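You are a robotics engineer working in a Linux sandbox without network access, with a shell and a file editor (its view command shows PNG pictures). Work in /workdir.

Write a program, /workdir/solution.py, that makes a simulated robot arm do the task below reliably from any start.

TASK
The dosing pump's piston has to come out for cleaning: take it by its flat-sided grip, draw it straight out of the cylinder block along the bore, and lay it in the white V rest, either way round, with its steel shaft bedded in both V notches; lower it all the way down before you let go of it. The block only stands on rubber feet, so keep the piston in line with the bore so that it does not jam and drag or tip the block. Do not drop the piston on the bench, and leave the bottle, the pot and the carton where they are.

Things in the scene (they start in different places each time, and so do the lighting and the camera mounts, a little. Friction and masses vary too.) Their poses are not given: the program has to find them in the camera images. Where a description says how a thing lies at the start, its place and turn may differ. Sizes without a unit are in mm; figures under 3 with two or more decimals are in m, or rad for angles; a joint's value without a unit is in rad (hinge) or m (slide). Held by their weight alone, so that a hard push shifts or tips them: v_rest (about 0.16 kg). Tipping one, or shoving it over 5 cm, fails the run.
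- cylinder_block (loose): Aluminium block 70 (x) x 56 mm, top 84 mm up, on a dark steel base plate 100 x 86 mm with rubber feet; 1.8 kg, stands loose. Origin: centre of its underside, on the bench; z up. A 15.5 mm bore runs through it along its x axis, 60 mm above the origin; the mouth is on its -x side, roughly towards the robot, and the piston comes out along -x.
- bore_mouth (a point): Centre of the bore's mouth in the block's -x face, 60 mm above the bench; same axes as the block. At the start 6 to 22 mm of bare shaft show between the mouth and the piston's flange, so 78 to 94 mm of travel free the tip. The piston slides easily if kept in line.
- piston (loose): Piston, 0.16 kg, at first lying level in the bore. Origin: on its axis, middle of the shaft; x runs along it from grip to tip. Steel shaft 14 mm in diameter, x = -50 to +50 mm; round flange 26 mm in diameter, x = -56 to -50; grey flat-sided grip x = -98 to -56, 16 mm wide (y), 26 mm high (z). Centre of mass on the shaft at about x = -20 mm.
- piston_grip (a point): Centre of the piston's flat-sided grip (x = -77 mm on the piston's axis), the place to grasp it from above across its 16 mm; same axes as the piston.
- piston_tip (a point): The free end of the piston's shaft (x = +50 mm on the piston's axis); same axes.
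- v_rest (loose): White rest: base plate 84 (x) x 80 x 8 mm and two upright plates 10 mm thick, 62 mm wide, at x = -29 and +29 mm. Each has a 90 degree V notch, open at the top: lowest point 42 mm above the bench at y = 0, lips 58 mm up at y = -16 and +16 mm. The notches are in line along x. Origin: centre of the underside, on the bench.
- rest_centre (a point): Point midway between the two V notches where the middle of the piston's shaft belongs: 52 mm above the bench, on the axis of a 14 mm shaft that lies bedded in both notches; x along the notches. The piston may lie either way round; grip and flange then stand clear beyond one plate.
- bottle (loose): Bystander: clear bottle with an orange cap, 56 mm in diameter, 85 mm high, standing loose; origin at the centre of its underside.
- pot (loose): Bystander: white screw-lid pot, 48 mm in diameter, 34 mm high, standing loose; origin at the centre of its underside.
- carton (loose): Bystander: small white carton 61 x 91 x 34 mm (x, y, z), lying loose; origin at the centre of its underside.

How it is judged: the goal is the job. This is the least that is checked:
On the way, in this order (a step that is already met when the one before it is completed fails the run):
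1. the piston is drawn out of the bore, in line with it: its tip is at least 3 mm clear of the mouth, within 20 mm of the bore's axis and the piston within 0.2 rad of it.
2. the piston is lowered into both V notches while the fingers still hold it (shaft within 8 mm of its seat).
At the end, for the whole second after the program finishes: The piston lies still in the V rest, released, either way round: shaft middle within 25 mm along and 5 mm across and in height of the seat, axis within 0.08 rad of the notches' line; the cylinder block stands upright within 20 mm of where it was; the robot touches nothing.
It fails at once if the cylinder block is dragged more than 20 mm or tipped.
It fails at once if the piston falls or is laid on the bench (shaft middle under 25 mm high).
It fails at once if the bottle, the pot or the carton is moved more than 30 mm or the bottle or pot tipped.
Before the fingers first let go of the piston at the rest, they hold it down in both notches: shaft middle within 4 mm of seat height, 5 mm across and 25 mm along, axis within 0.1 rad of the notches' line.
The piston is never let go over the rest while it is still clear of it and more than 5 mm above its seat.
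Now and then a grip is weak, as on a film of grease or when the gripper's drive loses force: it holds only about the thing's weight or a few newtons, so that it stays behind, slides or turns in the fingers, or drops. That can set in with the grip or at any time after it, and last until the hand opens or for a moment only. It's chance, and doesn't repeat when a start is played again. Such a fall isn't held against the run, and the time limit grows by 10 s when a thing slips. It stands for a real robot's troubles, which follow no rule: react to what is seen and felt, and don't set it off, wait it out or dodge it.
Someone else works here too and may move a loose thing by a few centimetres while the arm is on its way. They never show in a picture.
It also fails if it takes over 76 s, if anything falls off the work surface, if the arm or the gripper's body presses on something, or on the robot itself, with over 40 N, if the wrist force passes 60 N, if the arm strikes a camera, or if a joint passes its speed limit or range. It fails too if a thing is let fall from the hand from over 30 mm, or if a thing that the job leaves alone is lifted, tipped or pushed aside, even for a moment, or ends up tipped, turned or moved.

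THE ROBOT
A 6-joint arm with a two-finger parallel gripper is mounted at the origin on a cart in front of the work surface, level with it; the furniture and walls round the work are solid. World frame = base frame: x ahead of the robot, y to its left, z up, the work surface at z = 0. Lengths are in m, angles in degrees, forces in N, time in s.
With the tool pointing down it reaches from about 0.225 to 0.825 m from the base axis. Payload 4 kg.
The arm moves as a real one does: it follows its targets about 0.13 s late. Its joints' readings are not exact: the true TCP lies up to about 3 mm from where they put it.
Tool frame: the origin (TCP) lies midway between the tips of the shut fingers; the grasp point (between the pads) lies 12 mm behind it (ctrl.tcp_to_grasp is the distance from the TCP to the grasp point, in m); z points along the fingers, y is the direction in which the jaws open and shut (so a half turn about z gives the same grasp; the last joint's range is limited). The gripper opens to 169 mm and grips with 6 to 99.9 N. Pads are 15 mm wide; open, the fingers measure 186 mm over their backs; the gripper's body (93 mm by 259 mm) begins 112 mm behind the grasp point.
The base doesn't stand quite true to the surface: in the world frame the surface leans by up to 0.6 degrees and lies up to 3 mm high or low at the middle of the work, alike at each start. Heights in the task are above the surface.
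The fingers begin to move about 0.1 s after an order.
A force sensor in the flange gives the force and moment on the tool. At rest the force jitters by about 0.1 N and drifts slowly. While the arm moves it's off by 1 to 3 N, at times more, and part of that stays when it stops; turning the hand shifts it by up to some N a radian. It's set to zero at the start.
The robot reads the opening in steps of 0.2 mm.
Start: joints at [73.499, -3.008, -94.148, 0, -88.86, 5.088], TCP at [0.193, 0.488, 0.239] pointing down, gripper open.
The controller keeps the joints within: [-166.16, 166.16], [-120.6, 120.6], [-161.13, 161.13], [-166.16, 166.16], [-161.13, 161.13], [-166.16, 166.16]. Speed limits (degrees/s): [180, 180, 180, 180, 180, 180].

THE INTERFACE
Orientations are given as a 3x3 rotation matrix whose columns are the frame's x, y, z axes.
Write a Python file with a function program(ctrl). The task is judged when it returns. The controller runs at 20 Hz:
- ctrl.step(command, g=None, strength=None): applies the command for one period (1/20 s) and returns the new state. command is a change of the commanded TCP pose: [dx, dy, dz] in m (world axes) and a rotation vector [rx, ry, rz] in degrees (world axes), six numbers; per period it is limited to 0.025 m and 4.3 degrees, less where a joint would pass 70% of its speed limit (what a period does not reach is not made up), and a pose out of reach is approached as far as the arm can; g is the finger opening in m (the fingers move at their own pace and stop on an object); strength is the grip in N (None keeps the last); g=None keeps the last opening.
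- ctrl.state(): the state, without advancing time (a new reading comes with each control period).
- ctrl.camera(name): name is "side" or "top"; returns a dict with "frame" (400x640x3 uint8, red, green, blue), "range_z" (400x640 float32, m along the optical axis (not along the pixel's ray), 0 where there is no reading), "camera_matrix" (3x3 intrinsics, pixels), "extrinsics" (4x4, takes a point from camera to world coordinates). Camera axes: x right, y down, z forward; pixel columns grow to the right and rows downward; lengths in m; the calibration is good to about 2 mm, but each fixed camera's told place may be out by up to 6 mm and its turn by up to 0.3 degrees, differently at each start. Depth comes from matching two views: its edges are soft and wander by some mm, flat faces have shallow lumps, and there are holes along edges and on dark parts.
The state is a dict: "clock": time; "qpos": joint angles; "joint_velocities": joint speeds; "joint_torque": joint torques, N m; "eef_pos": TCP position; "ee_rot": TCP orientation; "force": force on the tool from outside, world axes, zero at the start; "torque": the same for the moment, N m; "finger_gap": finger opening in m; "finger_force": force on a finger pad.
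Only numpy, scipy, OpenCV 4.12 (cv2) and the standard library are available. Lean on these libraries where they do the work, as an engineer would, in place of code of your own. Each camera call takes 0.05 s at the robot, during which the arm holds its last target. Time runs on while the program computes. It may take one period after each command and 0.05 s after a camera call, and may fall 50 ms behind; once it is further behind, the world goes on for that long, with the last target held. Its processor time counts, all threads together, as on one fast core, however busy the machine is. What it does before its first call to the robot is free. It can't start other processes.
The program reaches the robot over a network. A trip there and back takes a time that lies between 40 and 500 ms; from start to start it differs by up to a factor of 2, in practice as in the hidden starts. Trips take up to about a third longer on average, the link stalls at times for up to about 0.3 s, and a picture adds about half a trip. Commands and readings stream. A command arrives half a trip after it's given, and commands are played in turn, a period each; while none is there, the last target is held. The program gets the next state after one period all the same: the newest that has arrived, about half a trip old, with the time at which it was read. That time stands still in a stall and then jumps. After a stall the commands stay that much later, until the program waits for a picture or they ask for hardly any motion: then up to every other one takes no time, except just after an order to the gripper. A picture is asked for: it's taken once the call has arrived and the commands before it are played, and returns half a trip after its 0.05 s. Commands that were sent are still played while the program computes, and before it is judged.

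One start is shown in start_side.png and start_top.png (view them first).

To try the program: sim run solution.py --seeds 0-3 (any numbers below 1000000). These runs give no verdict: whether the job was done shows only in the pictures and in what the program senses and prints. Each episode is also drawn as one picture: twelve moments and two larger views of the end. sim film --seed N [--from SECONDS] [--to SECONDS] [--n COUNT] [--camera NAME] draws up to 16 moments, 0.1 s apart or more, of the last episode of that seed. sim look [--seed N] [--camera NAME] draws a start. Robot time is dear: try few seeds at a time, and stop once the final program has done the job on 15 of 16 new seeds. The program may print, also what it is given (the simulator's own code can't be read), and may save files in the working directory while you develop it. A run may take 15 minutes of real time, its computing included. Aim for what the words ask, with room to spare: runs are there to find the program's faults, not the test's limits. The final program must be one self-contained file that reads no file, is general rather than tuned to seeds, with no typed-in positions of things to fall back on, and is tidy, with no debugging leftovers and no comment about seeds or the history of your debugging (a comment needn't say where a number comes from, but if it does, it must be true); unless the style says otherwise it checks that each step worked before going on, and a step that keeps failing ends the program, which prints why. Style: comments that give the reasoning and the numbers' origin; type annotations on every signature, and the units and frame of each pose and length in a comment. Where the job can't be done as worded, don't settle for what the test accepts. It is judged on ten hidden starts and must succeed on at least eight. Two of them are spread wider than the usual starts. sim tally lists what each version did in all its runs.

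View /workdir/start_side.png

View /workdir/start_top.png

```bash
cd /workdir; ls -la; sim --help; sim run --help; sim look --help; sim film --help; nproc; python3 -c "import numpy, scipy, cv2; print(numpy.__version__, scipy.__version__, cv2.__version__)"; python3 -c "import matplotlib"
```

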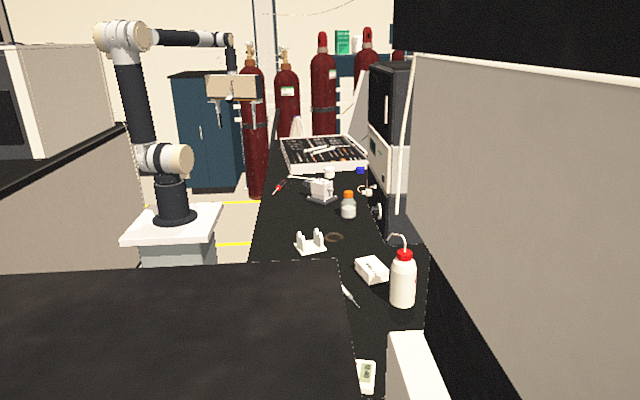

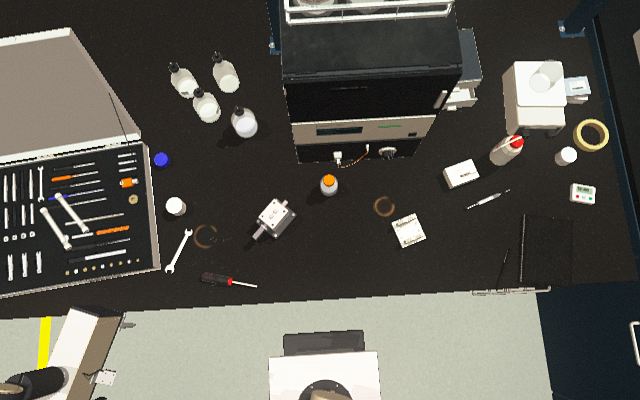

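```text
total 876
drwxr-xr-x  3 agent agent   4096 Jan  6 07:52 .
drwxr-xr-x 23 root  root    4096 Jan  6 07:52 ..
drwxr-xr-x  2 agent agent   4096 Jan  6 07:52 pics
-rw-r--r--  1 agent agent 446478 Jan  1  1970 start_side.png
-rw-r--r--  1 agent agent 432623 Jan  1  1970 start_top.png
usage: sim [-h] {run,look,film,tally} ...

positional arguments:
  {run,look,film,tally}

options:
  -h, --help            show this help message and exit
usage: sim run [-h] [--seeds SEEDS] [--film] program

positional arguments:
  program

options:
  -h, --help     show this help message and exit
  --seeds SEEDS
  --film
usage: sim look [-h] [--seed SEED] [--camera CAMERA]

options:
  -h, --help       show this help message and exit
  --seed SEED
  --camera CAMERA
usage: sim film [-h] [--seed SEED] [--from START] [--to STOP] [--n N]
                [--camera CAMERA]

options:
  -h, --help       show this help message and exit
  --seed SEED
  --from START
  --to STOP
  --n N
  --camera CAMERA
4
2.3.5 1.16.1 4.12.0
Traceback (most recent call last):
  File "<string>", line 1, in <module>
    import matplotlib
ModuleNotFoundError: No module named 'matplotlib'
```

```bash
cd /workdir; mkdir -p data; cat > cap.py <<'E'
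import numpy as np, pickle, time, os
def program(ctrl):
    s=ctrl.state(); print(s); print([a for a in dir(ctrl) if not a.startswith('_')], ctrl.tcp_to_grasp)
    out=[]
    for i in range(3):
        for n in ('top','side'):
            c=ctrl.camera(n); c=dict(c); c['name']=n; out.append(c); print(n,ctrl.state()['clock'])
    for c in out[:2]: print(c['camera_matrix'],c['extrinsics'])
    k=len(os.listdir('/workdir/data'))
    pickle.dump(out,open('/workdir/data/cap_%d.pkl'%int(abs(out[0]['extrinsics'][0,3])*1e7),'wb'))
E
sim run cap.py --seeds 0-1; ls data pics; sim look --seed 2 --camera top; sim tally
```

```text
seed 0: ran (3.81 s)
  peaks (forces smoothed over 0.04 s; joint_speed as a share of its limit): {'wrist_N': 0.02, 'joint_speed': 0.0}
  printed:
    {'clock': 0.0, 'qpos': array([ 73.58279012,  -3.00966466, -94.15176216,   0.20060661,
           -88.81939648,   5.07510132]), 'joint_velocities': array([ 0.10203329, -0.05493853, -0.17987331, -0.05527206, -0.13677151,
           -0.00625036]), 'joint_torque': array([ 6.91735987e-02, -2.44201085e+01,  2.66962758e+01, -1.33972794e+00,
            1.23065943e-02,  1.82117153e-03]), 'eef_pos': array([0.19119106, 0.4890707 , 0.23830634]), 'ee_rot': array([[ 3.66442964e-01,  9.30435124e-01, -3.16779959e-03],
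           [ 9.30440447e-01, -3.66439497e-01,  1.63411716e-03],
           [ 3.59633110e-04, -3.54625960e-03, -9.99993647e-01]]), 'force': array([0., 0., 0.]), 'torque': array([-6.04332893e-05, -8.50315688e-04,  5.14364803e-04]), 'finger_force': 0.0, 'finger_gap': 0.169074}
    ['MotionError', 'camera', 'state', 'step', 'tcp_to_grasp'] 0.0115
    top 0.2667
    side 0.7
    top 1.0833
    side 1.5333
    top 1.925
    side 2.4
    [[440.71544702   0.         322.41729898]
     [  0.         440.71544702 205.15802133]
     [  0.           0.           1.        ]] [[ 0.00259794 -0.98145977  0.19165063  0.32005732]
     [-0.99996377 -0.00410327 -0.00745809 -0.00928914]
     [ 0.00810621 -0.19162431 -0.98143487  1.35841507]
     [ 0.          0.          0.          1.        ]]
    [[413.96305479   0.         327.09243773]
     [  0.         413.96305479 195.07286024]
     [  0.           0.           1.        ]] [[ 0.99669144 -0.05267889  0.06189601  0.45800912]
     [-0.07693766 -0.36594624  0.92745024 -1.46946176]
     [-0.02620644 -0.92914384 -0.36878848  0.63886672]
     [ 0.          0.          0.          1.        ]]
seed 1: ran (3.48 s)
  peaks (forces smoothed over 0.04 s; joint_speed as a share of its limit): {'wrist_N': 0.02, 'joint_speed': 0.0}
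  printed:
    {'clock': 0.0, 'qpos': array([ 73.58332078,  -3.00917834, -94.15250222,   0.2000784 ,
           -88.81924657,   5.07650494]), 'joint_velocities': array([-0.02644244,  0.03562789, -0.15247166,  0.01431834,  0.22073634,
            0.1558565 ]), 'joint_torque': array([ 7.01578870e-02, -2.44260605e+01,  2.66985223e+01, -1.33905387e+00,
            1.73223083e-02,  4.23240863e-03]), 'eef_pos': array([0.19118882, 0.48906749, 0.23829534]), 'ee_rot': array([[ 3.66456976e-01,  9.30429617e-01, -3.16428326e-03],
           [ 9.30434935e-01, -3.66453584e-01,  1.61346032e-03],
           [ 3.41648324e-04, -3.53542347e-03, -9.99993692e-01]]), 'force': array([0., 0., 0.]), 'torque': array([0.00985564, 0.00657005, 0.00371371]), 'finger_force': 0.0, 'finger_gap': 0.169074}
    ['MotionError', 'camera', 'state', 'step', 'tcp_to_grasp'] 0.0115
    top 0.2583
    side 0.5667
    top 1.0
    side 1.35
    top 1.6917
    side 2.0583
    [[440.71544702   0.         322.41729898]
     [  0.         440.71544702 205.15802133]
     [  0.           0.           1.        ]] [[-0.0190023  -0.98568216  0.16753985  0.31981012]
     [-0.99977706  0.01719003 -0.0122607  -0.02000506]
     [ 0.00920514 -0.16773548 -0.98578906  1.35399343]
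     [ 0.          0.          0.          1.        ]]
    [[413.96305479   0.         327.09243773]
     [  0.         413.96305479 195.07286024]
     [  0.           0.           1.        ]] [[ 0.99790757 -0.0389066   0.05164065  0.47571317]
     [-0.06281566 -0.39415214  0.916896   -1.46433855]
     [-0.01531904 -0.91822131 -0.39577135  0.6619477 ]
     [ 0.          0.          0.          1.        ]]
2 run
data:
cap_3198101.pkl
cap_3200573.pkl

pics:
picture: /workdir/pics/look_1.png
version 1, cap.py: 2 runs, on seeds 0-1; peak wrist force 0 N, highest fall 0 mm, largest shift of a thing to be left alone 0 mm
The program as it stands hasn't run.
```

```bash
cd /workdir; cat > v.py <<'E'
import pickle,glob,numpy as np,cv2
def cloud(c):
    K=c['camera_matrix'];T=c['extrinsics'];z=c['range_z']
    v,u=np.mgrid[:400,:640]
    p=np.stack([(u-K[0,2])/K[0,0]*z,(v-K[1,2])/K[1,1]*z,z],-1)
    return p@T[:3,:3].T+T[:3,3]
for k,f in enumerate(sorted(glob.glob('data/cap*'))):
    d=pickle.load(open(f,'rb'))
    rows=[]
    for c in d[:2]:
        P=cloud(c); 
        h=np.clip((P[...,2]+0.01)/0.12*255,0,255).astype(np.uint8)
        col=cv2.applyColorMap(h,cv2.COLORMAP_TURBO); col[c['range_z']==0]=0
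        im=c['frame'][...,::-1]
        if c['name']=='top': sl=np.s_[140:300,180:500];s=3
        else: sl=np.s_[150:310,240:400];s=3
        rows.append(np.vstack([cv2.resize(x[sl],None,fx=s,fy=s,interpolation=cv2.INTER_NEAREST) for x in (im,col)]))
    cv2.imwrite('pics/v%d.png'%k,np.hstack(rows))
    a,b=d[0]['range_z'],d[2]['range_z'];m=(a>0)&(b>0);print(np.std((a-b)[m&(abs(a-b)<.02)]),np.median(abs(a-b)[m]), np.abs(d[0]['frame'].astype(int)-d[2]['frame']).mean())
E
python3 v.py
```

View /workdir/pics/v0.png

View /workdir/pics/v1.png

View /workdir/pics/look_1.png

```text
0.0052351835 0.003108859 2.5649765625
0.005213346 0.0031116009 2.4937734375
```

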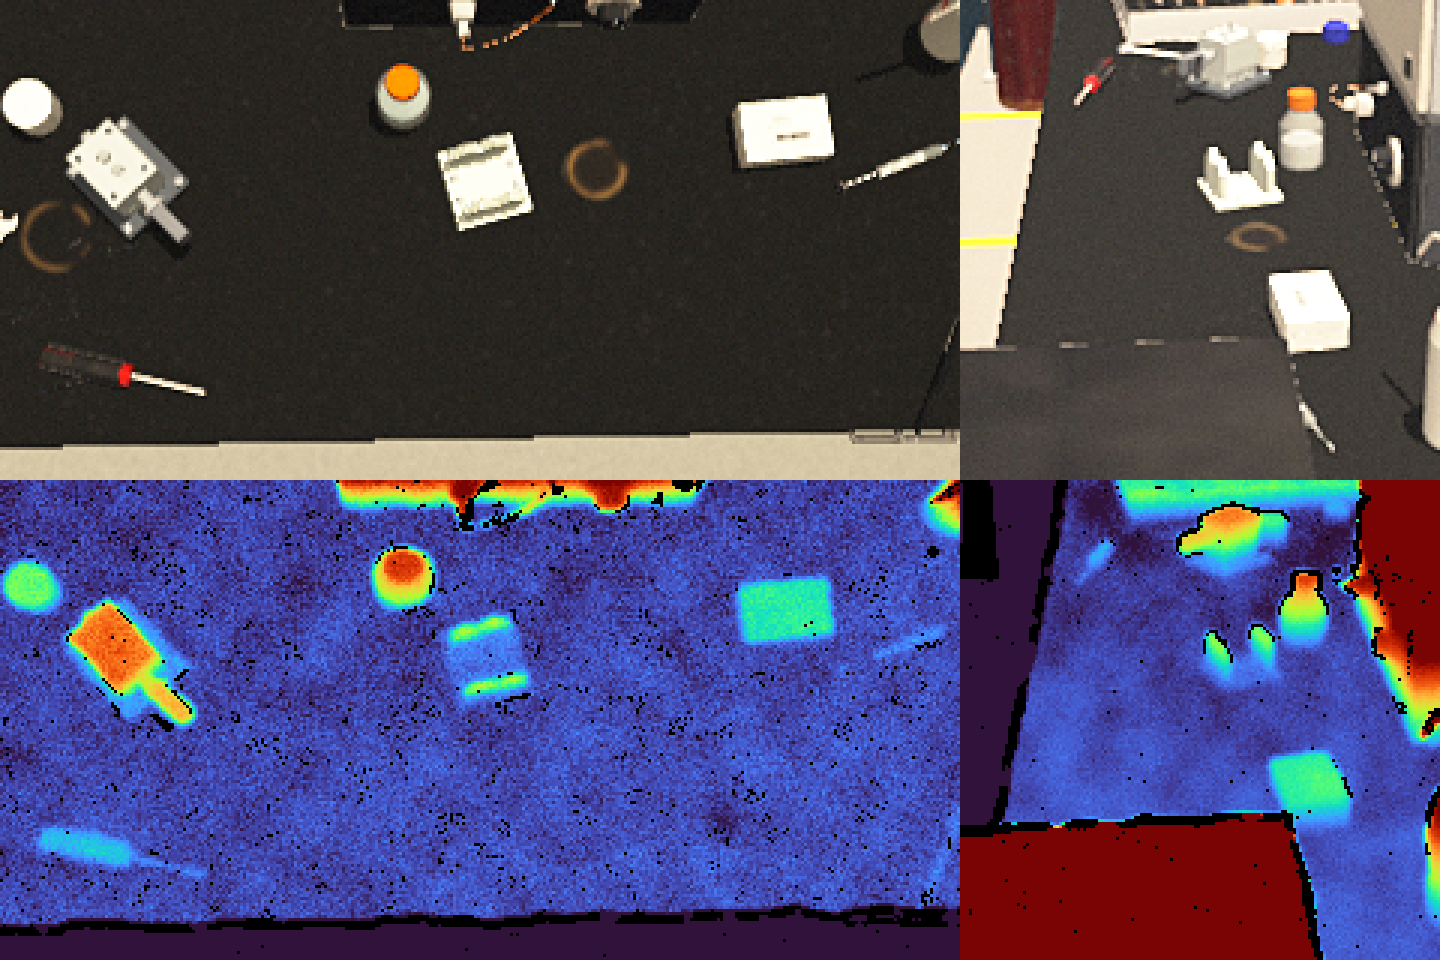

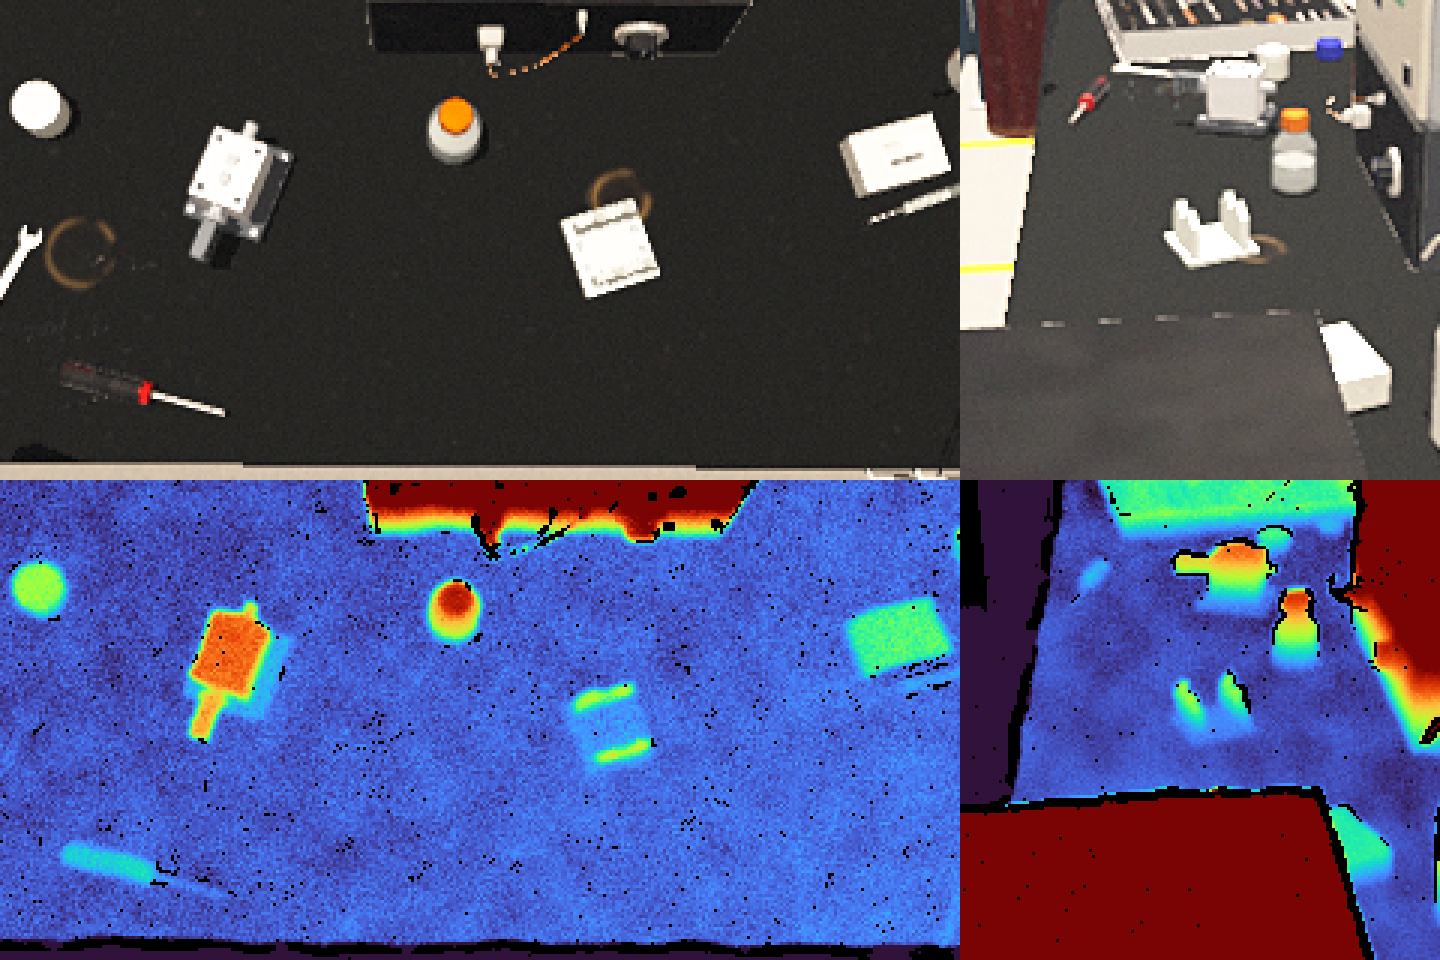

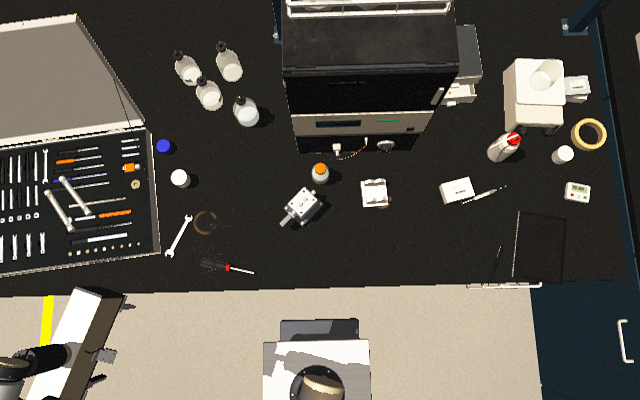

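```bash
cd /workdir; for s in $(seq 3 18); do sim look --seed $s --camera top >/dev/null; done; ls pics; python3 - <<'E'
import cv2,numpy as np,glob
fs=sorted(glob.glob('pics/look_*.png'),key=lambda f:int(f.split('_')[1][:-4]))[-16:]
ims=[cv2.resize(cv2.imread(f)[110:310,150:510],None,fx=1.3,fy=1.3) for f in fs]
cv2.imwrite('pics/m.png',np.vstack([np.hstack(ims[i:i+4]) for i in range(0,16,4)]))
import pickle
d=pickle.load(open('data/cap_3200573.pkl','rb'))
im=d[0]['frame'][...,::-1]
d2=pickle.load(open('data/cap_3198101.pkl','rb'));im2=d2[0]['frame'][...,::-1]
cv2.imwrite('pics/z.png',np.vstack([np.hstack([cv2.resize(x,None,fx=10,fy=10,interpolation=0) for x in r]) for r in ([im[170:230,230:290],im[195:255,350:410]],[im2[170:230,195:255],im2[170:230,310:370]],[d[0]['frame'][170:230,195:255,::-1],d2[0]['frame'][170:230,230:290,::-1]])]))
E
sim tally
```

View /workdir/pics/m.png

View /workdir/pics/z.png

```text
look_1.png
look_10.png
look_11.png
look_12.png
look_13.png
look_14.png
look_15.png
look_16.png
look_17.png
look_2.png
look_3.png
look_4.png
look_5.png
look_6.png
look_7.png
look_8.png
look_9.png
v0.png
v1.png
version 1, cap.py: 2 runs, on seeds 0-1; peak wrist force 0 N, highest fall 0 mm, largest shift of a thing to be left alone 0 mm
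The program as it stands hasn't run.
```

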